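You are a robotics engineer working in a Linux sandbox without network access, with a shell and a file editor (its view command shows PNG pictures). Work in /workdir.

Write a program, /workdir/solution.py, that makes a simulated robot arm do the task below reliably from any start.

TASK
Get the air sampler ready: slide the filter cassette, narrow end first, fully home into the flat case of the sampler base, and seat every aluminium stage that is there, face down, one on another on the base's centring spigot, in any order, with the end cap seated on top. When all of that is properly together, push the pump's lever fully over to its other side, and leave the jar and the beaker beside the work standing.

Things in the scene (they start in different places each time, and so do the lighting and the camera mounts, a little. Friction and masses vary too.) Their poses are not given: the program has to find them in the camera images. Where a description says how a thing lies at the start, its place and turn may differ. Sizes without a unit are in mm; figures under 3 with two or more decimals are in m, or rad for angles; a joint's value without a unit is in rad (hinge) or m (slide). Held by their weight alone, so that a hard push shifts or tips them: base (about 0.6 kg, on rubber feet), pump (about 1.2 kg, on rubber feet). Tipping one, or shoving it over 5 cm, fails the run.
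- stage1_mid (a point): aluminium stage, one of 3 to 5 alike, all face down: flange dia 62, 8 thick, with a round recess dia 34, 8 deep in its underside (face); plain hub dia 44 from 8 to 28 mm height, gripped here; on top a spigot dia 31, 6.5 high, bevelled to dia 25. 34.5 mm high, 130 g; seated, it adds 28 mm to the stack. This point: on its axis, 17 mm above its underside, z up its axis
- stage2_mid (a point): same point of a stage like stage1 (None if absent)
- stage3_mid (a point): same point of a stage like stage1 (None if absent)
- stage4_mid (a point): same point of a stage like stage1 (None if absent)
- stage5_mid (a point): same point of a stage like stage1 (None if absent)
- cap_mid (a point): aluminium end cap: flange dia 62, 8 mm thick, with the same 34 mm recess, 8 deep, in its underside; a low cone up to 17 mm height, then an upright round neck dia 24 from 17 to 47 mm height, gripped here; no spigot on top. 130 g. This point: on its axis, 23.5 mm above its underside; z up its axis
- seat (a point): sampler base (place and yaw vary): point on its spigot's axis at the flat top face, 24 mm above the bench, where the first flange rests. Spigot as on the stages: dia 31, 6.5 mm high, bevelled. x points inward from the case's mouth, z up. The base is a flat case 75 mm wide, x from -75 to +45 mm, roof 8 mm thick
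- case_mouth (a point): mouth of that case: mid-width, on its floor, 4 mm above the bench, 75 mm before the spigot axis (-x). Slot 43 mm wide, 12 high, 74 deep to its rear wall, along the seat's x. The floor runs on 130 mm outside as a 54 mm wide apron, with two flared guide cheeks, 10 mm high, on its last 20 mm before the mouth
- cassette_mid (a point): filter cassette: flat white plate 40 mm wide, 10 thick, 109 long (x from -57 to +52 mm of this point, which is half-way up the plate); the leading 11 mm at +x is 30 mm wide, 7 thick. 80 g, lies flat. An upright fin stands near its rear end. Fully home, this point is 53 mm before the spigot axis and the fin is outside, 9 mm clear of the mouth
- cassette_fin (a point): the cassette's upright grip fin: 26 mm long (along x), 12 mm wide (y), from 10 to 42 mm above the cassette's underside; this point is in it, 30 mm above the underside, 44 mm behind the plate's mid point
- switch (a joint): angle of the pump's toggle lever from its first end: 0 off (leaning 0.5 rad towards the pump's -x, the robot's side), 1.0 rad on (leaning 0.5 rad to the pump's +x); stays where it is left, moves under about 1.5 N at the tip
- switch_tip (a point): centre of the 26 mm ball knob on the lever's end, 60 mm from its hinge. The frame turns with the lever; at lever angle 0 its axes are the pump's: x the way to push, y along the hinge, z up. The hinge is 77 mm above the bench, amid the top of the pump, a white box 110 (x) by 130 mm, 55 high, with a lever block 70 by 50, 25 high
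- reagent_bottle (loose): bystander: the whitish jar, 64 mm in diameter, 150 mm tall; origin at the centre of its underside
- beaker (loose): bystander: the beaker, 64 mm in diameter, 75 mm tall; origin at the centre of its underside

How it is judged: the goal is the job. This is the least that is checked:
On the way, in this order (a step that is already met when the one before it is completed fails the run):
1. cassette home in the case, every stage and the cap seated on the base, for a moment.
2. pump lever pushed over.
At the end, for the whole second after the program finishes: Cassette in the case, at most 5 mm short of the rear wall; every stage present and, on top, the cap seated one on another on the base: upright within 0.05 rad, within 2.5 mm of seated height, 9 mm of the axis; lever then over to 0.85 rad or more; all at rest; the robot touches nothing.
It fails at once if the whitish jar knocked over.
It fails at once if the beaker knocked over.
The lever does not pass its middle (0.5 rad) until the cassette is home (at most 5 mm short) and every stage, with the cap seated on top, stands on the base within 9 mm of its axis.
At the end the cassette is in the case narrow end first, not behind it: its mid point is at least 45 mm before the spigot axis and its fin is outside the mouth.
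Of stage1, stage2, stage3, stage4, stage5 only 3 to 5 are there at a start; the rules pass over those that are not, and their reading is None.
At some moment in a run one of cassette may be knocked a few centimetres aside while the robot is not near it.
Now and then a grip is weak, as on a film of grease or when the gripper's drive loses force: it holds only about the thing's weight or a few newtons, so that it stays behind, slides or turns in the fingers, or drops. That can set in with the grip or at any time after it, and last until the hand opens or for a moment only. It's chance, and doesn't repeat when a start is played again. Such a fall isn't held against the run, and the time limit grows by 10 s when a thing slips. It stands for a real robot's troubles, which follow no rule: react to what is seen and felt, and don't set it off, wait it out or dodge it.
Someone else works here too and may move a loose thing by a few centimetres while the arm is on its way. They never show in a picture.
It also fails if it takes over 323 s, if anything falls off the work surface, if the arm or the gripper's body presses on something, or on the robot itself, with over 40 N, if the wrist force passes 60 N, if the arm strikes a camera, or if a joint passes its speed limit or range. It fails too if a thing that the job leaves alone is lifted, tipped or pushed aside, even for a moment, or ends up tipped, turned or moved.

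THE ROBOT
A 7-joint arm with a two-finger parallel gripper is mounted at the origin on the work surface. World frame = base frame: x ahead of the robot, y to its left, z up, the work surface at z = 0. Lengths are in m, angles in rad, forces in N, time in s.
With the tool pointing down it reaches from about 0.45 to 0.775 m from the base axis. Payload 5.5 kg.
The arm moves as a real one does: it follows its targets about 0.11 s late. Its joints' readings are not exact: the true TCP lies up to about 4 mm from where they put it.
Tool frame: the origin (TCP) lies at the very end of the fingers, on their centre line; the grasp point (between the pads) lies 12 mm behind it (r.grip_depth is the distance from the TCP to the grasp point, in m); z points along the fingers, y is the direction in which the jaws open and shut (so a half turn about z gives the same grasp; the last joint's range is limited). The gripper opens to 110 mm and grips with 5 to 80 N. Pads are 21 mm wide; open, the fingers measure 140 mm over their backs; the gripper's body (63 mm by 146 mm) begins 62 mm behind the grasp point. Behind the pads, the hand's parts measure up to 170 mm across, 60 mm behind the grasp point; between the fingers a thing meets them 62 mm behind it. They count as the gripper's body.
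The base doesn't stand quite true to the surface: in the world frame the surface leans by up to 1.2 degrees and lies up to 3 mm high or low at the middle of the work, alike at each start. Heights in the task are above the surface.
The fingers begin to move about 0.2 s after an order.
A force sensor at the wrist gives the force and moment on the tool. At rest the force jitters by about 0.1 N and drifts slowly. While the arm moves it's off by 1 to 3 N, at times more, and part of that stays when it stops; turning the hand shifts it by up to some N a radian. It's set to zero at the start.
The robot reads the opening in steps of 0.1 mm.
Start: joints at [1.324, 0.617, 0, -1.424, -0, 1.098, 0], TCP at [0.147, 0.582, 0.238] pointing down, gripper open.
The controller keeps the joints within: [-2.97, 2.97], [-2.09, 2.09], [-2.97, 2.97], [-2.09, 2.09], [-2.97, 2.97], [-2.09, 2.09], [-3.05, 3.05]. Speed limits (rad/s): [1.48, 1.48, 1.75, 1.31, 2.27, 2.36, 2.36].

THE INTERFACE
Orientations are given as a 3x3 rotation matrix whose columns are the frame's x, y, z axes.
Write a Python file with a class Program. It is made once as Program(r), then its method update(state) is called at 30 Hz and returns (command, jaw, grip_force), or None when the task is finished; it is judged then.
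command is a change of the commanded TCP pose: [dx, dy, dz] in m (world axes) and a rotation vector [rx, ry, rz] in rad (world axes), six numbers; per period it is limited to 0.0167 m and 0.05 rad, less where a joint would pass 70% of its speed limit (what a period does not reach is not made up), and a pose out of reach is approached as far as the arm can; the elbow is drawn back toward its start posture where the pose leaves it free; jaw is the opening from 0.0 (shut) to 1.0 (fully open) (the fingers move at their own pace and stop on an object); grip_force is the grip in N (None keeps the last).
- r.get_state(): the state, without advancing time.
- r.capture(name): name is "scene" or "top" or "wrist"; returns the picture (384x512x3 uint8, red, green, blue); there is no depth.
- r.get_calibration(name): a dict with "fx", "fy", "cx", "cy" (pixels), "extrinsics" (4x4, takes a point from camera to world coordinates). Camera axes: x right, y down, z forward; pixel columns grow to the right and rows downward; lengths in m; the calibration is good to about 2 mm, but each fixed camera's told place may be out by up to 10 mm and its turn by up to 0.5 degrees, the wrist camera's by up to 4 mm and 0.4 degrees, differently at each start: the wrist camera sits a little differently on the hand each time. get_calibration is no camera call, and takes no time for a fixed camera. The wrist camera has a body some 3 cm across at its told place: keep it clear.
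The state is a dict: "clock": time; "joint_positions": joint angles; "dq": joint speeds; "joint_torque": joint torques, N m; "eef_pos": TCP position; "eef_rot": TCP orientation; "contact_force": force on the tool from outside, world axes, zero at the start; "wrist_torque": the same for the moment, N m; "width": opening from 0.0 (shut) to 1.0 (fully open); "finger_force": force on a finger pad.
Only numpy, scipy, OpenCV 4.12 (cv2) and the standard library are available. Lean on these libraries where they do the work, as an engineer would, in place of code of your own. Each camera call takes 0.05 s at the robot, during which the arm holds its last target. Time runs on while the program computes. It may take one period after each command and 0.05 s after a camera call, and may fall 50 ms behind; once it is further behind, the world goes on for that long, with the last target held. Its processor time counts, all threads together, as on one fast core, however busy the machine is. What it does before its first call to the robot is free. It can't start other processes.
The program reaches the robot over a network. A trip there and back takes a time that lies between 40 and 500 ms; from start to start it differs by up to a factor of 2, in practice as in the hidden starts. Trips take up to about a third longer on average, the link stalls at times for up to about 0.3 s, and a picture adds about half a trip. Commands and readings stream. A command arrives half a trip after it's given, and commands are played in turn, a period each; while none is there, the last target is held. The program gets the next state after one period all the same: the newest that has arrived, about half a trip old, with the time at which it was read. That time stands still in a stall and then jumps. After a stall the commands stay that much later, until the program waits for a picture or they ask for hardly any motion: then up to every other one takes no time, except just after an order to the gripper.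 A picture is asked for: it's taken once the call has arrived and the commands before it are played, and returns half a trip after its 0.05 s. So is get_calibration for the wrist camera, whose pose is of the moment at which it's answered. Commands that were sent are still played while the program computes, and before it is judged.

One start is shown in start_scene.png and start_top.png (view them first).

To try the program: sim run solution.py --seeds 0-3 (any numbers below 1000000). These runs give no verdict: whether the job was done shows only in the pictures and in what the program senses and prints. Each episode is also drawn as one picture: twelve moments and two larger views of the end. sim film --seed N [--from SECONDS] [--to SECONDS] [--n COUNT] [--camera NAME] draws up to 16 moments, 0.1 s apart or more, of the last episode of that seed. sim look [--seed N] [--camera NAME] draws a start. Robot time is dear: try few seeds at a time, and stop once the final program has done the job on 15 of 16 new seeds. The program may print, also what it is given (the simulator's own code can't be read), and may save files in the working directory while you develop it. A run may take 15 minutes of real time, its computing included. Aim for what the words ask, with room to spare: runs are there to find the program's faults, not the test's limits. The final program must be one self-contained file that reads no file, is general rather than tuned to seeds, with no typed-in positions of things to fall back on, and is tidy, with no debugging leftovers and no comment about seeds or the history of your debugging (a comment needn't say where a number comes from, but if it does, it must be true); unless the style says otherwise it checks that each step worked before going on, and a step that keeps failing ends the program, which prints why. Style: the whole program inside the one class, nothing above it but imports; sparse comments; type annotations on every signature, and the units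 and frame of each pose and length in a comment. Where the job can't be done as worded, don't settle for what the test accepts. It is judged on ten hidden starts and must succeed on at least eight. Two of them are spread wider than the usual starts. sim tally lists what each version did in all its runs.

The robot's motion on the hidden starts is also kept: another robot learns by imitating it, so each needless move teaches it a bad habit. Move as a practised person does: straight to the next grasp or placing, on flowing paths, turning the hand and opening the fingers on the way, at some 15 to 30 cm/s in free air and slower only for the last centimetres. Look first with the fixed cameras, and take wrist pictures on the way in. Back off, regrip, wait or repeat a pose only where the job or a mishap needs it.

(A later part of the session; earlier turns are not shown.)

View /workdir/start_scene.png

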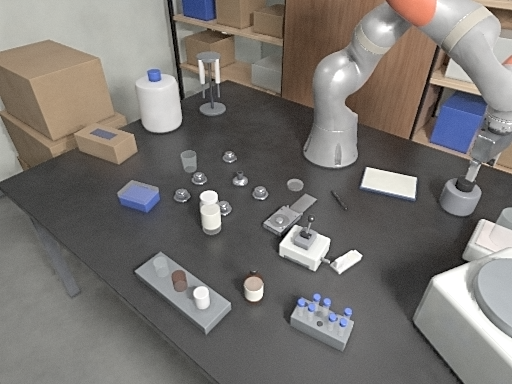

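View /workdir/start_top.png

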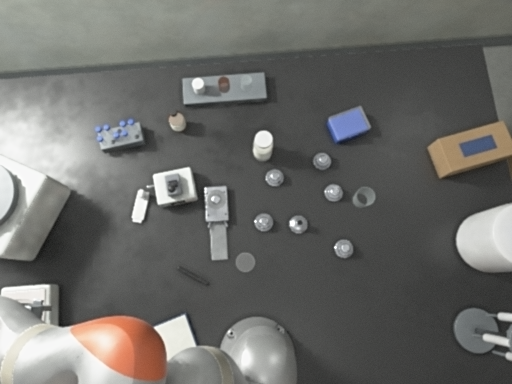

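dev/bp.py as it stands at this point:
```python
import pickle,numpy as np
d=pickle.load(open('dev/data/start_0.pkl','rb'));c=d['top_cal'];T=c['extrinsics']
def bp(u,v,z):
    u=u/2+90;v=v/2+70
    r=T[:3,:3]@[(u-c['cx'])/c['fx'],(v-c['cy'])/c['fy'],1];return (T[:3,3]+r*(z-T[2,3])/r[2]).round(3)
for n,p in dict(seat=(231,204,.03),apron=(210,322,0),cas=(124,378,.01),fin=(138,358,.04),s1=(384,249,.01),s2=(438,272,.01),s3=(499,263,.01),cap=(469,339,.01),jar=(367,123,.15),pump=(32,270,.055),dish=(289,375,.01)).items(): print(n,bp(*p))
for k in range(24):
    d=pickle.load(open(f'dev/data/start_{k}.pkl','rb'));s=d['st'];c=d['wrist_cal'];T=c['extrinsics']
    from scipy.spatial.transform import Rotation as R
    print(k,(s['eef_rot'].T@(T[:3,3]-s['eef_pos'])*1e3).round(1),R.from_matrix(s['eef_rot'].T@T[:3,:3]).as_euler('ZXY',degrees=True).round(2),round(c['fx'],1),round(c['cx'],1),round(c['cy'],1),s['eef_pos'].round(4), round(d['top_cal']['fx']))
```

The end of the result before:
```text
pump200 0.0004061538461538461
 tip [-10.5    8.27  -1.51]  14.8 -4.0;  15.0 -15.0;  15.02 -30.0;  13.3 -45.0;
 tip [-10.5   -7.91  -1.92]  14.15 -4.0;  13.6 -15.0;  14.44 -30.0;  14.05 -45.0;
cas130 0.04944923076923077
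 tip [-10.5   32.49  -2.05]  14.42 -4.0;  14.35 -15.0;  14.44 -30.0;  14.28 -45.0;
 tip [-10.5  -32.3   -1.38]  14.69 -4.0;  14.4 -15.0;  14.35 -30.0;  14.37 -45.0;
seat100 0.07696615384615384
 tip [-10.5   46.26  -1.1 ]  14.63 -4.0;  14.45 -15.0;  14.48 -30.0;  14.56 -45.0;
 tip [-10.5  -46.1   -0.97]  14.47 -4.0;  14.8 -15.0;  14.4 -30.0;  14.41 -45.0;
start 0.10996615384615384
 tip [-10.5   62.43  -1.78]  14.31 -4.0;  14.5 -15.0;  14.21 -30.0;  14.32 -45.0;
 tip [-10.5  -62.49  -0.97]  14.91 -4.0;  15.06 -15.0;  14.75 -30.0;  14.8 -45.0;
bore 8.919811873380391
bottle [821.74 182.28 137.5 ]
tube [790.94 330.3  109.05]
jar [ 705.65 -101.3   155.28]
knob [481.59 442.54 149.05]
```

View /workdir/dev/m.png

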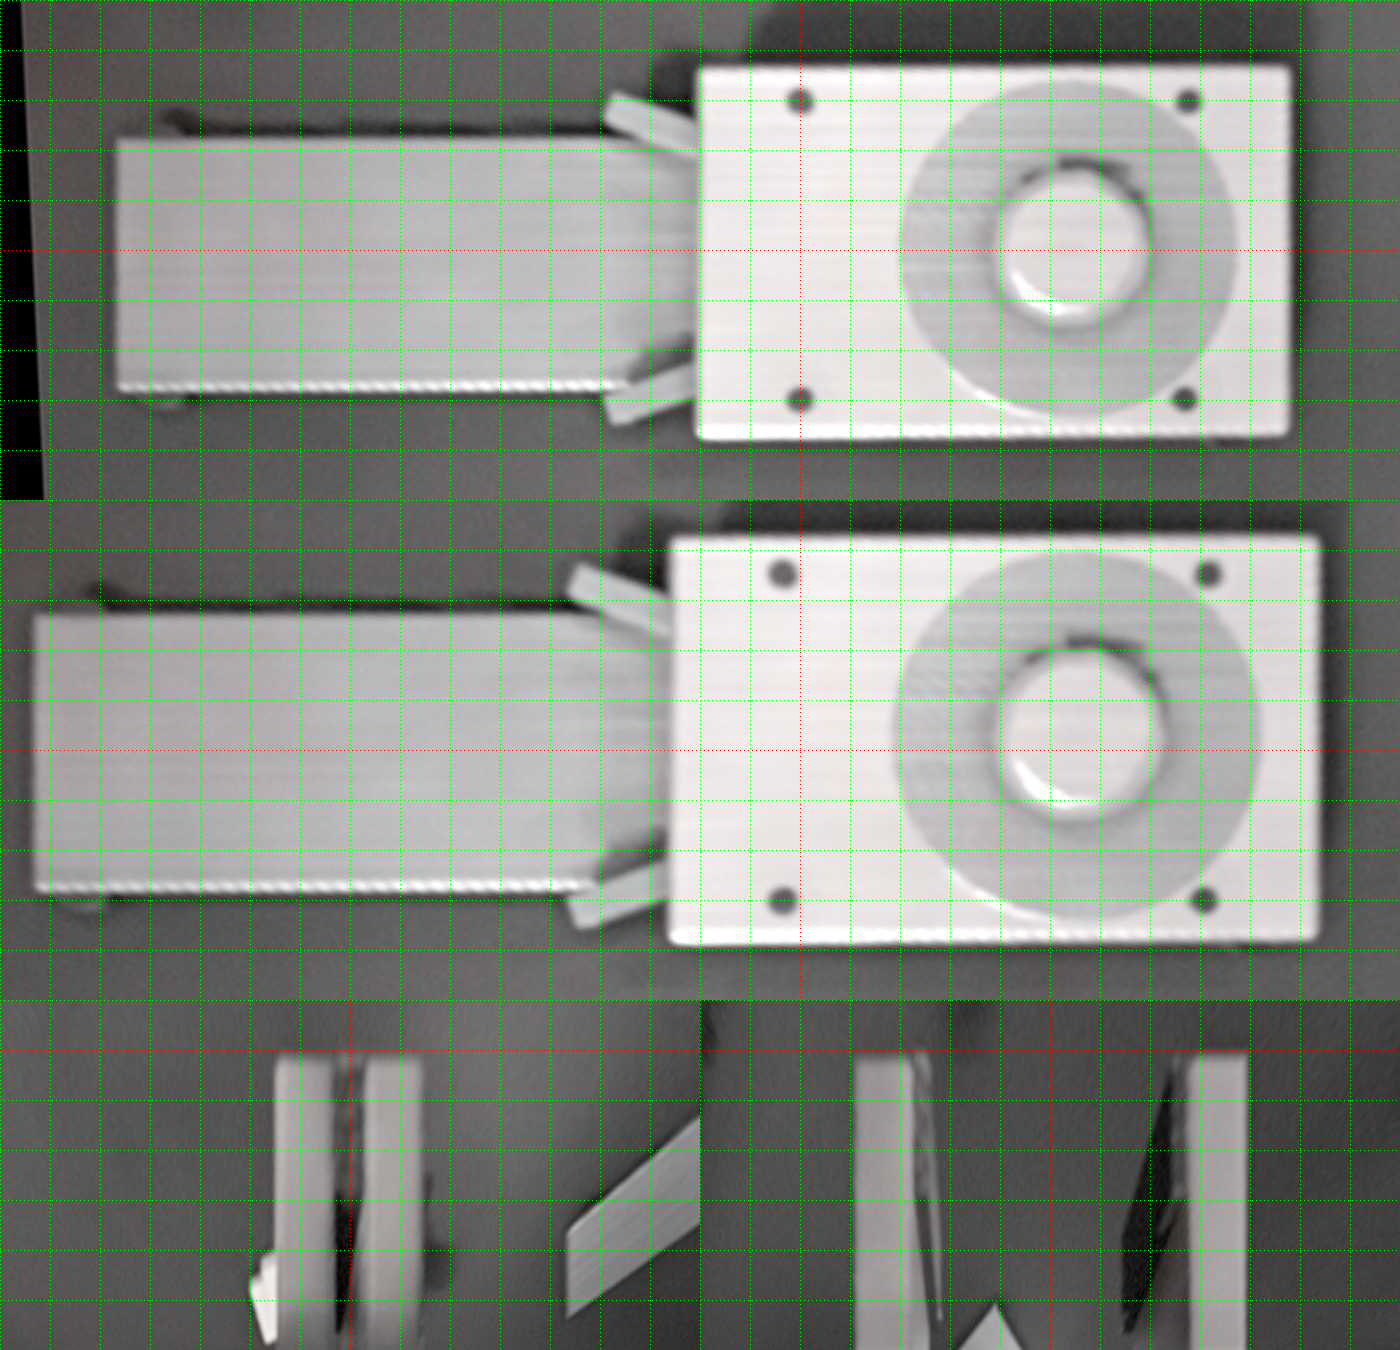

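```bash
cd /workdir; cat > dev/vision.txt <<'E'
    # ---------------------------------------------------------------- shapes

    @staticmethod
    def box(x0: float, x1: float, half: float, z0: float, z1: float) -> np.ndarray:
        """Corners (m, the thing's frame) of a box that is centred in y."""
        return np.array(list(product((x0, x1), (-half, half), (z0, z1))))

    @staticmethod
    def circle(radius: float, z: float, count: int = 24) -> np.ndarray:
        """Points (m, the thing's frame) on a level circle about the z axis."""
        a = np.arange(count) * 2 * np.pi / count
        return np.column_stack([radius * np.cos(a), radius * np.sin(a), np.full(count, z)])

    def make_shapes(self) -> dict[str, list[np.ndarray]]:
        """Convex solids of each thing (m); origin on its underside, the cassette's under its fin."""
        box, circle = self.box, self.circle

        def drum(radius: float, z0: float, z1: float) -> np.ndarray:
            return np.vstack([circle(radius, z0), circle(radius, z1)])

        return {
            "stage": [drum(0.0307, 0.002, 0.0075), drum(0.022, 0.008, 0.028)],
            "cap": [drum(0.0307, 0.002, 0.0075), drum(0.012, 0.017, 0.047)],
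            "cassette": [box(-0.013, 0.085, 0.02, 0, 0.01), box(0.08, 0.096, 0.015, 0.0015, 0.0085),
                         box(-0.013, 0.013, 0.006, 0.005, 0.042)],
            "base": [box(-0.075, 0.045, 0.0373, 0.016, 0.0235), box(-0.205, -0.06, 0.027, 0.002, 0.004)],
            "pump": [box(-0.055, 0.055, 0.065, 0.01, 0.053)],
            "jar": [drum(0.032, 0.02, 0.12), drum(0.029, 0.12, 0.15)],
            "beaker": [np.vstack([circle(0.029, 0.002), circle(0.033, 0.075)])],
        }

    @staticmethod
    def transform(pose: np.ndarray, points: np.ndarray) -> np.ndarray:
        """Bench-frame points (m) from points in the frame at pose: x, y, z, yaw and, if given, pitch."""
        angles = [pose[3], pose[4] if len(pose) > 4 else 0.0]
        return Rotation.from_euler("ZY", angles).apply(points) + pose[:3]

    # ---------------------------------------------------------------- vision

    @dataclass
    class View:
        """A picture and its camera. Points are in m in the bench frame, pixels are (column, row)."""
        rgb: np.ndarray
        grey: np.ndarray
        clear: np.ndarray  # 1 where the gripper is not in the way
        focal: np.ndarray
        centre: np.ndarray
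        pose: np.ndarray  # 4x4, camera to bench

        def project(self, points: np.ndarray) -> np.ndarray:
            local = (points - self.pose[:3, 3]) @ self.pose[:3, :3]
            return local[..., :2] / np.maximum(local[..., 2:], 1e-3) * self.focal + self.centre

        def cast(self, pixels: np.ndarray, z: float) -> np.ndarray:
            rays = np.insert((pixels - self.centre) / self.focal, 2, 1.0, axis=-1) @ self.pose[:3, :3].T
            return self.pose[:3, 3] + rays * (z - self.pose[2, 3]) / rays[..., 2:]

        def sample(self, image: np.ndarray, pixels: np.ndarray) -> np.ndarray:
            grid = np.atleast_2d(pixels).reshape(len(pixels), -1, 2).astype(np.float32)
            return cv2.remap(image, grid, None, cv2.INTER_LINEAR).reshape(pixels.shape[:-1])

    def make_view(self, rgb: np.ndarray, lens: dict, pose: np.ndarray) -> View:
        """pose: 4x4, camera to bench."""
        grey = cv2.cvtColor(rgb.astype(np.float32), cv2.COLOR_RGB2GRAY)
        clear = np.pad(np.ones(np.subtract(grey.shape, 4), np.float32), 2)
        return self.View(rgb, grey, clear, np.array([lens["fx"], lens["fy"]]),
                         np.array([lens["cx"], lens["cy"]]), pose)

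    def blank(self, view: View, solids: list[np.ndarray], pose: np.ndarray) -> View:
        """The view without what is behind the solids at pose (bench frame)."""
        clear = view.clear.copy()
        for solid in solids:
            hull = cv2.convexHull(np.int32(view.project(self.transform(pose, solid)).round()))
            cv2.fillConvexPoly(clear, hull, 0)
            cv2.polylines(clear, [hull], True, 0, 5)
        return replace(view, clear=clear)

    def outline(self, view: View, solids: list[np.ndarray], pose: np.ndarray) -> tuple[np.ndarray, np.ndarray]:
        """Points (m, the thing's frame) on the silhouette, and its inward normals in the picture."""
        pixels = [view.project(self.transform(pose, solid)) for solid in solids]
        hulls = [ConvexHull(p) for p in pixels]
        points, normals = [], []
        for solid, pixel, hull in zip(solids, pixels, hulls):
            first, second = hull.simplices.T
            counts = np.clip(np.linalg.norm(pixel[first] - pixel[second], axis=1) // 2.5, 1, 40).astype(int)
            side = np.repeat(np.arange(len(counts)), counts)
            share = np.concatenate([(np.arange(n) + 0.5) / n for n in counts])[:, None]
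            along = solid[first[side]] * (1 - share) + solid[second[side]] * share
            seen = view.project(self.transform(pose, along))
            outside = np.ones(len(along), bool)
            for other in hulls:
                if other is not hull:
                    outside &= (seen @ other.equations[:, :2].T + other.equations[:, 2]).max(axis=1) > 0.5
            points.append(along[outside])
            normals.append(-hull.equations[side[outside], :2])
        return np.vstack(points), np.vstack(normals)

    def edges(self, view: View, pixels: np.ndarray, normals: np.ndarray,
              reach: float) -> tuple[np.ndarray, np.ndarray, np.ndarray]:
        """Dark-to-bright steps within reach (px) along the normals: pixels, strength 0..1, visibility."""
        steps = np.arange(-reach - 1, reach + 1.25, 0.5)
        lines = pixels[:, None] + steps[:, None] * normals[:, None]
        profile = view.sample(view.grey, lines)
        visible = view.sample(view.clear, lines).min(axis=1) > 0.5
        slope = profile[:, 2:] - profile[:, :-2]
        offsets = steps[1:-1]
        best = np.argmax((slope * np.exp(-0.5 * (offsets / reach) ** 2))[:, 1:-1], axis=1) + 1
        before, peak, after = (slope[np.arange(len(best)), best + k] for k in (-1, 0, 1))
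        shift = np.clip(0.5 * (before - after) / np.minimum(before - 2 * peak + after, -1e-3), -1, 1)
        contrast = np.maximum(peak, 0) / (profile.mean(axis=1) + 20)
        strength = contrast ** 2 / (contrast ** 2 + 0.06 ** 2) * visible
        return pixels + (offsets[best] + 0.5 * shift)[:, None] * normals, strength, visible

    def solve(self, view: View, pose: np.ndarray, prior: np.ndarray, spread: np.ndarray, points: np.ndarray,
              found: np.ndarray, normals: np.ndarray, weights: np.ndarray, scale: float) -> np.ndarray:
        """The pose that puts the points on their found pixels; spread (m, rad) is the prior's, 0 to hold."""
        free = spread > 0

        def moved(x: np.ndarray) -> np.ndarray:
            result = prior.copy()
            result[free] += x * spread[free]
            return result

        def residuals(x: np.ndarray) -> np.ndarray:
            miss = np.sum((view.project(self.transform(moved(x), points)) - found) * normals, axis=1)
            return np.concatenate([weights * miss / (1 + (miss / scale) ** 2) ** 0.25, x])

        start = (pose - prior)[free] / spread[free]
        return moved(least_squares(residuals, start, method="lm", xtol=1e-3, ftol=1e-3).x)

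    def fit(self, view: View, solids: list[np.ndarray], prior: np.ndarray, spread: Sequence[float],
            reaches: Sequence[float], sign: int = 1) -> tuple[np.ndarray, float]:
        """Bench-frame pose of a bright (sign 1) or dark (-1) silhouette, and the share of it confirmed."""
        pose, score = prior, 0.0
        for reach in reaches:
            points, normals = self.outline(view, solids, pose)
            found, strength, visible = self.edges(
                view, view.project(self.transform(pose, points)), sign * normals, reach)
            if visible.sum() < max(8, 0.3 * len(points)):
                return pose, 0.0
            pose = self.solve(view, pose, prior, np.array(spread), points, found, normals, strength, reach / 4)
            miss = np.sum((view.project(self.transform(pose, points)) - found) * normals, axis=1)
            score = np.sum(strength / (1 + miss ** 4)) / visible.sum()
        return pose, float(score)

    def search(self, view: View, kind: str, centre: np.ndarray, radius: float, yaws: Sequence[float],
               count: int) -> list[np.ndarray]:
        """Rough bench-frame poses within radius (m) of centre, by matching the footprint to the edges."""
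        z, cell = self.OUTLINE_HEIGHT[kind], 0.004
        solids = self.shapes[kind]
        half = int(max(np.linalg.norm(s[:, :2], axis=1).max() for s in solids) / cell) + 2
        ticks = np.arange(-int(radius / cell) - half, int(radius / cell) + half + 1) * cell
        grid = np.dstack([*np.meshgrid(ticks + centre[0], ticks + centre[1]), np.full((len(ticks),) * 2, z)])
        pixels = view.project(grid)
        blur = max(0.5, 0.4 * cell * view.focal[0] / (view.pose[2, 3] - z))
        flat = np.log(view.sample(cv2.GaussianBlur(view.grey, (0, 0), blur), pixels) + 20)
        clear = cv2.erode(view.sample(view.clear, pixels), np.ones((3, 3)))
        down, across = np.gradient(flat)
        gain = clear / (np.hypot(down, across) + 0.08)
        field = -(np.gradient(down * gain, axis=0) + np.gradient(across * gain, axis=1))
        scores = []
        for yaw in yaws:
            mask = np.zeros((2 * half + 1,) * 2, np.uint8)
            for solid in solids:
                corners = self.transform(np.array([0, 0, 0, yaw]), solid)[:, :2] * 0.95 / cell + half
                cv2.fillConvexPoly(mask, cv2.convexHull(np.int32(corners * 16)), 1, shift=4)
            scores.append(cv2.matchTemplate(field, mask.astype(np.float32), cv2.TM_CCORR))
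        places = grid[half:-half, half:-half]
        best = np.max(scores, axis=0)
        peaks = (best == cv2.dilate(best, np.ones((9, 9)))) & (best > 0) & self.in_work_area(places)
        peaks &= np.linalg.norm(places[..., :2] - centre[:2], axis=2) < radius
        order = np.argsort(-best[peaks])[:count]
        turns = np.asarray(yaws)[np.argmax(np.array(scores)[:, peaks], axis=0)]
        return [np.array([*places[peaks][i, :2], 0.0, turns[i]]) for i in order]

    @staticmethod
    def in_work_area(points: np.ndarray) -> np.ndarray:
        """Whether bench-frame points (m) are ahead of the robot and in or near its reach."""
        distance = np.linalg.norm(points[..., :2], axis=-1)
        return (distance > 0.35) & (distance < 0.86) & (points[..., 0] > 0.15)

    def tones(self, view: View, pose: np.ndarray, radii: Sequence[float], z: float) -> np.ndarray:
        """Grey values on circles (m) at height z above pose (bench frame)."""
        points = np.vstack([self.circle(radius, z, 16) for radius in radii])
        return view.sample(view.grey, view.project(self.transform(pose, points)))

    def spots(self, view: View, size: float) -> tuple[np.ndarray, np.ndarray]:
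        """Pixels and strengths of small round dark spots; size is the filter's sigma in px."""
        smooth = cv2.GaussianBlur(view.grey, (0, 0), size)
        xx, yy, xy = (cv2.Sobel(smooth, -1, *order, scale=0.25) for order in ((2, 0), (0, 2), (1, 1)))
        trace = xx + yy
        roundness = (trace - np.hypot(xx - yy, 2 * xy)) * size ** 2 / (smooth + 20) * view.clear
        rows, cols = np.nonzero((trace == cv2.dilate(trace, np.ones((3, 3)))) & (roundness > 0.012))
        shifts = []
        for dr, dc in ((0, 1), (1, 0)):
            before, peak, after = (trace[rows + k * dr, cols + k * dc] for k in (-1, 0, 1))
            shifts.append(0.5 * (before - after) / np.minimum(before - 2 * peak + after, -1e-6))
        return np.column_stack([cols + shifts[0], rows + shifts[1]]), roundness[rows, cols]

    def stages_in(self, view: View, guess: np.ndarray, radius: float) -> list[np.ndarray]:
        """Bench-frame poses of stages within about radius (m) of guess, from the six jets in their tops."""
        top = guess[:3] + [0, 0, self.STAGE_TOP]
        eye = view.pose[:3, 3]
        pixels, strength = self.spots(view, max(1.0, 0.0008 * view.focal[0] / np.linalg.norm(top - eye)))
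        flat = view.cast(pixels, top[2])[:, :2] @ [1, 1j]
        near = np.nonzero(np.abs(flat - complex(*top[:2])) < radius + self.JET_RING)[0]
        flat = flat[near[np.argsort(-strength[near])[:150]]]
        if len(flat) < 6:
            return []
        tree = cKDTree(np.column_stack([flat.real, flat.imag]))
        first, second = tree.query_pairs(2.7 * self.JET_RING, output_type="ndarray").T
        arms = (flat[first] - flat[second]) / 2
        sixths = np.exp(1j * np.pi / 3 * np.arange(6))
        rings = (flat[first] - arms)[:, None] + arms[:, None] * sixths
        misses, nearest = tree.query(np.dstack([rings.real, rings.imag]))
        misses /= np.abs(arms)[:, None]
        good = np.nonzero((misses.max(axis=1, initial=0) < 0.2) & (np.abs(arms) > 0.7 * self.JET_RING))[0]
        poses = []
        for jets in {frozenset(row): flat[row] for row in nearest[good]}.values():
            middle = np.array([jets.mean().real, jets.mean().imag, top[2]])
            centre = eye + (middle - eye) * self.JET_RING / abs(np.mean(jets / sixths))
            poses.append(np.array([*centre[:2], centre[2] - self.STAGE_TOP, 0.0]))
        return sorted(poses, key=lambda p: np.linalg.norm(p[:3] - guess[:3]))

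    def survey(self, view: View) -> dict[str, list[np.ndarray]]:
        """Rough bench-frame poses of the stages, cap, jar and beaker in a picture from above."""
        plane = (0.01, 0.01, 0, 0)
        found = {"stage": [], "cap": [], "jar": [], "beaker": []}
        jars = [self.fit(view, self.shapes["jar"], p, plane, (4, 2))
                for p in self.search(view, "jar", self.WORK_CENTRE, 0.6, [0.0], 14)]
        jars = [(score * np.median(self.tones(view, p, [0.01, 0.02], 0.15)), p) for p, score in jars
                if score > 0.55]
        if jars:
            found["jar"] = [max(jars, key=itemgetter(0))[1]]
            view = self.blank(view, self.shapes["jar"], found["jar"][0])
        discs = []
        for rough in self.search(view, "stage", self.WORK_CENTRE, 0.6, [0.0], 20):
            pose, score = self.fit(view, self.shapes["stage"], rough, plane, (3, 2))
            metal = self.tones(view, pose, [0.008, 0.014, 0.02, 0.025], 0.01)
            bench = np.median(self.tones(view, pose, [0.04], 0.0))
            bore = self.tones(view, pose, [0.003], self.CAP_TOP).mean() / metal.mean()
            self.dbg.append((pose, score, metal.mean() / bench, metal.std() / metal.mean(), bore))
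            if score > 0.7 and metal.mean() > 1.3 * bench and metal.std() > 0.05 * metal.mean():
                discs.append((bore, pose))
        for bore, pose in discs:
            found["cap" if bore == min(b for b, _ in discs) and bore < 0.8 else "stage"].append(pose)
            view = self.blank(view, self.shapes["stage"], pose)
        beakers = [self.fit(view, self.shapes["beaker"], p, plane, (3, 2))
                   for p in self.search(view, "beaker", self.WORK_CENTRE, 0.6, [0.0], 10)]
        self.dbg2 = beakers
        found["beaker"] = [max(beakers, key=itemgetter(1))[0]]
        return found

    def locate(self, view: View, kind: str, centre: np.ndarray, radius: float,
               yaws: Sequence[float]) -> tuple[np.ndarray, float]:
        """Best bench-frame pose and score of a thing that lies on the bench within radius (m) of centre."""
        per_pixel = (view.pose[2, 3] - self.OUTLINE_HEIGHT[kind]) / view.focal[0]
        spread = (0.02, 0.02, 0.002, 0.3 if len(yaws) > 1 else 0)
        fits = [self.fit(view, self.shapes[kind], p, spread, (max(3, 0.007 / per_pixel), 3, 2))
                for p in self.search(view, kind, centre, radius, yaws, 3)]
        return max(fits, key=itemgetter(1), default=(centre, 0.0))
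E
cat > dev/head0.txt <<'E'
from collections.abc import Callable, Generator, Sequence
from dataclasses import dataclass, replace
from itertools import product
from operator import itemgetter
import cv2
import numpy as np
from scipy.optimize import least_squares
from scipy.spatial import ConvexHull, cKDTree
from scipy.spatial.transform import Rotation
class Program:
    STAGE_TOP=0.0345; CAP_TOP=0.047; JET_RING=0.008
    OUTLINE_HEIGHT={"stage":.008,"cap":.008,"cassette":.008,"base":.014,"pump":.045,"jar":.1,"beaker":.04}
    WORK_CENTRE=np.array([.45,0.,0.,0.])
E
cat > dev/t1.py <<'E'
import pickle,numpy as np,cv2,time,sys
cv2.setNumThreads(1)
np.set_printoptions(suppress=True,linewidth=200,precision=3)
exec(open('dev/head0.txt').read()+open('dev/vision.txt').read())
P=Program();P.shapes=P.make_shapes()
B=np.eye(4);B[:3,:3]=Rotation.from_rotvec([-.009,.003,0]).as_matrix();B[2,3]=.0058
ims=[]
for k in range(24):
    d=pickle.load(open(f'dev/data/start_{k}.pkl','rb'));P.dbg=[]
    v=P.make_view(d['top'],d['top_cal'],np.linalg.inv(B)@d['top_cal']['extrinsics'])
    t=time.time();F=P.survey(v);t1=time.time()-t;S={}
    for kind,yaws in(('base',np.arange(-.9,.91,.09)),('pump',np.arange(-1.2,1.3,.15)),('cassette',np.arange(0,6.28,.17))):
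        p,s=P.locate(v,kind,P.WORK_CENTRE,.6,yaws);F[kind]=[p];S[kind]=round(s,2)
    print(k,round(t1,2),round(time.time()-t,2),len(F['stage']),len(F['cap']),S,'base',F['base'][0],'pump',F['pump'][0],'cas',F['cassette'][0],np.hypot(*F['cassette'][0][:2]).round(3))
    if len(sys.argv)>1:
        for r in sorted(P.dbg,key=lambda r:-r[1])[:9]: print('     ',r[0][:2],np.array(r[1:]))
        print('   beaker',sorted([round(s,2) for p,s in P.dbg2])[::-1])
    im=cv2.resize(d['top'][:,:,::-1],None,fx=2,fy=2)
    for kind,ps in F.items():
        for p in ps:
            for u in v.project(P.transform(p,P.outline(v,P.shapes[kind],p)[0])): cv2.circle(im,np.int32(u*2+1),1,{'cap':(0,0,255),'jar':(255,0,255),'beaker':(255,255,0)}.get(kind,(0,200,0)),-1)
            if kind in('cassette','pump'): cv2.line(im,*np.int32(v.project(P.transform(p,np.array([[0,0,0],[.09,0,0]])))*2),(0,0,255))
    im=im[200:600,170:850].copy();cv2.putText(im,str(k),(5,20),0,0.7,(0,255,255),2);ims.append(im)
for j in(0,1): cv2.imwrite(f'dev/m{j+1}.png',np.vstack([np.hstack(ims[i:i+3]) for i in range(12*j,12*j+12,3)]))
E
OMP_NUM_THREADS=1 python3 dev/t1.py v > dev/o.txt; grep -v '^  ' dev/o.txt; grep beaker dev/o.txt;  head -70 dev/o.txt | grep '^     '
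```

View /workdir/dev/m1.png

```text
0 1.56 2.71 5 1 {'base': 0.92, 'pump': 0.86, 'cassette': 0.94} base [ 0.618  0.123  0.    -0.204] pump [ 0.508  0.464 -0.     0.649] cas [0.358 0.285 0.    2.507] 0.457
1 0.67 1.22 6 1 {'base': 0.88, 'pump': 0.86, 'cassette': 0.97} base [0.626 0.029 0.    0.027] pump [ 0.666  0.2    0.    -0.566] cas [0.538 0.256 0.    1.728] 0.596
2 0.62 1.26 5 1 {'base': 0.92, 'pump': 0.5, 'cassette': 0.97} base [0.508 0.087 0.    0.18 ] pump [ 0.634  0.26  -0.001 -0.326] cas [0.378 0.35  0.    5.68 ] 0.515
3 0.58 1.11 6 1 {'base': 0.87, 'pump': 0.93, 'cassette': 0.97} base [ 0.579  0.126  0.    -0.175] pump [ 0.572  0.297  0.    -0.679] cas [0.429 0.315 0.    1.734] 0.533
4 0.77 1.55 4 1 {'base': 0.9, 'pump': 0.52, 'cassette': 0.94} base [ 0.687  0.006 -0.    -0.18 ] pump [ 0.552  0.425 -0.001  0.181] cas [0.561 0.189 0.    3.184] 0.592
5 0.7 1.32 5 1 {'base': 0.9, 'pump': 0.53, 'cassette': 0.98} base [ 0.716 -0.011 -0.    -0.092] pump [ 0.627  0.24  -0.001 -0.269] cas [0.343 0.304 0.    0.325] 0.458
6 0.78 1.5 6 1 {'base': 0.92, 'pump': 0.7, 'cassette': 0.96} base [ 0.642  0.175  0.    -0.111] pump [ 0.455  0.366 -0.     0.048] cas [0.32  0.315 0.    5.164] 0.449
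7 0.88 1.62 6 1 {'base': 0.92, 'pump': 0.61, 'cassette': 0.97} base [ 0.56  -0.071  0.    -0.048] pump [ 0.604  0.292 -0.     0.057] cas [0.4   0.297 0.    0.616] 0.498
8 0.51 1.02 5 1 {'base': 0.89, 'pump': 0.87, 'cassette': 0.94} base [0.627 0.022 0.    0.105] pump [ 0.632  0.22   0.    -0.584] cas [0.47  0.265 0.    0.378] 0.539
9 0.53 1.07 4 1 {'base': 0.9, 'pump': 0.68, 'cassette': 0.97} base [ 0.691  0.078 -0.    -0.193] pump [ 0.603  0.357 -0.    -0.133] cas [0.418 0.069 0.    1.651] 0.424
10 0.49 0.97 5 1 {'base': 0.9, 'pump': 0.57, 'cassette': 0.98} base [0.615 0.085 0.    0.105] pump [ 0.606  0.368 -0.     0.117] cas [0.429 0.27  0.    6.197] 0.507
11 0.64 1.16 4 1 {'base': 0.92, 'pump': 0.57, 'cassette': 0.97} base [ 0.658  0.133 -0.    -0.149] pump [ 0.555  0.391 -0.001  0.325] cas [0.405 0.28  0.    6.126] 0.492
12 0.65 1.29 3 1 {'base': 0.91, 'pump': 0.76, 'cassette': 0.97} base [ 0.705  0.093  0.    -0.134] pump [ 0.515  0.396 -0.    -0.132] cas [0.416 0.256 0.    1.997] 0.489
13 1.01 3.66 5 1 {'base': 0.89, 'pump': 0.81, 'cassette': 0.97} base [ 0.616  0.052  0.    -0.098] pump [ 0.584  0.323 -0.    -0.428] cas [0.436 0.237 0.    6.042] 0.497
14 0.45 1.02 6 1 {'base': 0.9, 'pump': 0.53, 'cassette': 0.97} base [ 0.645 -0.048  0.     0.146] pump [ 0.59   0.331 -0.001 -0.105] cas [0.448 0.237 0.    5.291] 0.507
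15 0.41 1.09 3 1 {'base': 0.93, 'pump': 0.58, 'cassette': 0.95} base [ 0.706  0.139  0.    -0.179] pump [ 0.566  0.381 -0.    -0.3  ] cas [0.428 0.167 0.    5.239] 0.459
16 0.42 0.89 4 1 {'base': 0.92, 'pump': 0.82, 'cassette': 0.96} base [ 0.581  0.039  0.    -0.062] pump [0.608 0.235 0.    0.467] cas [0.487 0.183 0.    3.877] 0.52
17 0.65 2.01 6 1 {'base': 0.91, 'pump': 0.82, 'cassette': 0.97} base [ 0.57   0.01   0.    -0.056] pump [ 0.636  0.252 -0.     0.12 ] cas [0.416 0.278 0.    0.544] 0.5
18 0.46 0.87 6 1 {'base': 0.9, 'pump': 0.76, 'cassette': 0.98} base [ 0.568  0.112 -0.    -0.172] pump [ 0.627  0.306 -0.    -0.166] cas [0.512 0.346 0.    3.659] 0.618
19 0.42 0.98 6 1 {'base': 0.92, 'pump': 0.54, 'cassette': 0.95} base [ 0.569  0.119 -0.    -0.176] pump [ 0.556  0.149  0.    -0.176] cas [0.334 0.328 0.    0.917] 0.468
20 0.47 0.88 5 1 {'base': 0.91, 'pump': 0.58, 'cassette': 0.95} base [ 0.71  -0.001  0.     0.006] pump [ 0.631  0.277 -0.001  0.018] cas [0.457 0.144 0.    2.974] 0.479
21 0.43 0.84 5 1 {'base': 0.91, 'pump': 0.8, 'cassette': 0.97} base [ 0.587  0.086  0.    -0.14 ] pump [ 0.524  0.451 -0.    -0.104] cas [0.482 0.318 0.    4.695] 0.577
22 0.48 0.87 4 1 {'base': 0.93, 'pump': 0.57, 'cassette': 0.97} base [ 0.532  0.004  0.    -0.168] pump [ 0.519  0.033  0.    -0.163] cas [0.516 0.124 0.    1.491] 0.531
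23 0.39 0.98 4 1 {'base': 0.89, 'pump': 0.92, 'cassette': 0.96} base [0.685 0.037 0.    0.054] pump [ 0.585  0.237 -0.     0.273] cas [0.433 0.123 0.    2.653] 0.45
   beaker [0.88, 0.51, 0.43, 0.4, 0.35, 0.31, 0.28, 0.27, 0.27, 0.24]
   beaker [0.85, 0.44, 0.42, 0.42, 0.41, 0.37, 0.35, 0.35, 0.32, 0.24]
   beaker [0.87, 0.37, 0.34, 0.33, 0.3, 0.3, 0.29, 0.29, 0.24, 0.23]
   beaker [0.91, 0.49, 0.43, 0.42, 0.38, 0.34, 0.33, 0.31, 0.31, 0.26]
   beaker [0.83, 0.47, 0.39, 0.39, 0.38, 0.37, 0.31, 0.29, 0.28, 0.27]
   beaker [0.78, 0.42, 0.41, 0.4, 0.35, 0.34, 0.33, 0.33, 0.32, 0.3]
   beaker [0.87, 0.45, 0.39, 0.36, 0.35, 0.32, 0.31, 0.31, 0.3, 0.29]
   beaker [0.91, 0.43, 0.39, 0.38, 0.36, 0.32, 0.31, 0.3, 0.29, 0.26]
   beaker [0.89, 0.5, 0.4, 0.39, 0.38, 0.38, 0.35, 0.33, 0.26, 0.26]
   beaker [0.89, 0.42, 0.4, 0.4, 0.36, 0.34, 0.33, 0.3, 0.26, 0.24]
   beaker [0.83, 0.83, 0.39, 0.37, 0.35, 0.35, 0.33, 0.31, 0.28, 0.28]
   beaker [0.89, 0.49, 0.38, 0.36, 0.35, 0.32, 0.29, 0.28, 0.26, 0.25]
   beaker [0.81, 0.44, 0.39, 0.38, 0.37, 0.34, 0.34, 0.33, 0.32, 0.29]
   beaker [0.84, 0.51, 0.46, 0.45, 0.39, 0.37, 0.34, 0.32, 0.27, 0.27]
   beaker [0.84, 0.43, 0.42, 0.39, 0.38, 0.37, 0.34, 0.33, 0.3, 0.27]
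   beaker [0.85, 0.46, 0.43, 0.4, 0.37, 0.35, 0.33, 0.33, 0.32, 0.27]
   beaker [0.84, 0.44, 0.43, 0.42, 0.38, 0.38, 0.38, 0.36, 0.33, 0.29]
   beaker [0.9, 0.38, 0.38, 0.37, 0.36, 0.33, 0.3, 0.27, 0.24, 0.2]
   beaker [0.82, 0.5, 0.45, 0.4, 0.36, 0.35, 0.34, 0.31, 0.31, 0.3]
   beaker [0.82, 0.4, 0.38, 0.35, 0.34, 0.32, 0.31, 0.27, 0.26, 0.25]
   beaker [0.9, 0.87, 0.43, 0.39, 0.37, 0.36, 0.33, 0.32, 0.28, 0.27]
   beaker [0.91, 0.45, 0.42, 0.42, 0.38, 0.37, 0.34, 0.33, 0.29, 0.17]
   beaker [0.89, 0.48, 0.41, 0.41, 0.35, 0.34, 0.3, 0.3, 0.29, 0.24]
   beaker [0.92, 0.54, 0.39, 0.36, 0.36, 0.34, 0.31, 0.31, 0.3, 0.25]
      [ 0.596 -0.307] [0.975 2.67  0.091 1.103]
      [ 0.505 -0.333] [0.974 2.669 0.089 1.092]
      [ 0.534 -0.136] [0.971 2.564 0.104 1.114]
      [ 0.491 -0.228] [0.969 2.67  0.097 1.092]
      [ 0.632 -0.172] [0.968 2.652 0.105 1.094]
      [ 0.378 -0.274] [0.953 2.186 0.273 0.328]
      [ 0.603 -0.404] [0.64  1.319 0.222 0.953]
      [0.444 0.159] [0.497 2.239 0.02  0.984]
      [0.51  0.422] [0.47  2.671 0.193 0.831]
      [ 0.454 -0.472] [0.968 2.4   0.137 1.11 ]
      [ 0.448 -0.381] [0.965 2.411 0.146 1.133]
      [ 0.496 -0.163] [0.963 2.41  0.14  1.135]
      [ 0.426 -0.273] [0.962 2.415 0.134 1.163]
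      [ 0.635 -0.068] [0.958 2.514 0.16  1.102]
      [ 0.54  -0.287] [0.956 2.112 0.309 0.361]
      [0.82 0.17] [0.874 2.021 0.151 0.998]
      [ 0.564 -0.417] [0.618 1.273 0.22  0.899]
      [0.677 0.149] [0.582 2.111 0.193 0.906]
      [ 0.543 -0.02 ] [0.963 2.293 0.151 1.177]
      [ 0.437 -0.052] [0.959 2.192 0.165 1.17 ]
      [ 0.443 -0.2  ] [0.958 2.095 0.174 1.169]
      [ 0.567 -0.149] [0.956 1.942 0.265 0.435]
      [ 0.391 -0.315] [0.949 2.085 0.169 1.109]
      [ 0.571 -0.339] [0.947 2.079 0.142 1.062]
      [0.819 0.168] [0.551 1.563 0.054 1.022]
      [0.531 0.081] [0.515 1.481 0.064 1.048]
      [0.756 0.406] [0.502 2.014 0.111 1.07 ]
      [ 0.437 -0.449] [0.97  2.454 0.119 1.136]
      [ 0.405 -0.359] [0.962 2.417 0.114 1.121]
      [ 0.545 -0.346] [0.961 2.202 0.29  0.366]
      [ 0.396 -0.168] [0.961 2.317 0.154 1.149]
      [ 0.534 -0.138] [0.944 2.325 0.155 1.071]
      [ 0.48  -0.044] [0.94  2.317 0.143 1.027]
      [0.792 0.124] [0.863 1.813 0.185 0.94 ]
      [ 0.546 -0.46 ] [0.64  1.397 0.226 0.975]
      [0.573 0.249] [0.508 1.895 0.203 0.878]
      [ 0.649 -0.266] [0.972 3.141 0.115 1.146]
      [ 0.367 -0.209] [0.97  2.534 0.131 1.147]
      [ 0.463 -0.486] [0.97  2.615 0.104 1.098]
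      [ 0.564 -0.173] [0.957 2.232 0.305 0.352]
      [0.812 0.172] [0.844 2.087 0.154 1.002]
      [0.513 0.038] [0.536 2.21  0.029 0.975]
      [0.712 0.014] [0.515 1.501 0.128 1.051]
      [0.568 0.028] [0.512 1.942 0.035 0.982]
      [0.717 0.45 ] [0.485 1.416 0.105 0.991]
      [ 0.37  -0.378] [0.97  2.333 0.134 1.175]
      [ 0.416 -0.251] [0.965 2.424 0.13  1.137]
      [ 0.487 -0.15 ] [0.961 2.449 0.156 1.106]
      [ 0.459 -0.389] [0.955 1.909 0.296 0.355]
      [ 0.566 -0.31 ] [0.942 2.522 0.139 1.178]
      [0.795 0.146] [0.738 1.734 0.134 1.052]
      [0.602 0.   ] [0.592 1.802 0.104 0.99 ]
      [ 0.74  -0.023] [0.519 1.424 0.16  1.093]
      [0.542 0.005] [0.505 2.04  0.038 0.993]
      [ 0.625 -0.117] [0.969 2.712 0.157 1.174]
      [ 0.596 -0.271] [0.968 2.439 0.136 1.141]
      [ 0.482 -0.407] [0.967 2.441 0.139 1.03 ]
```

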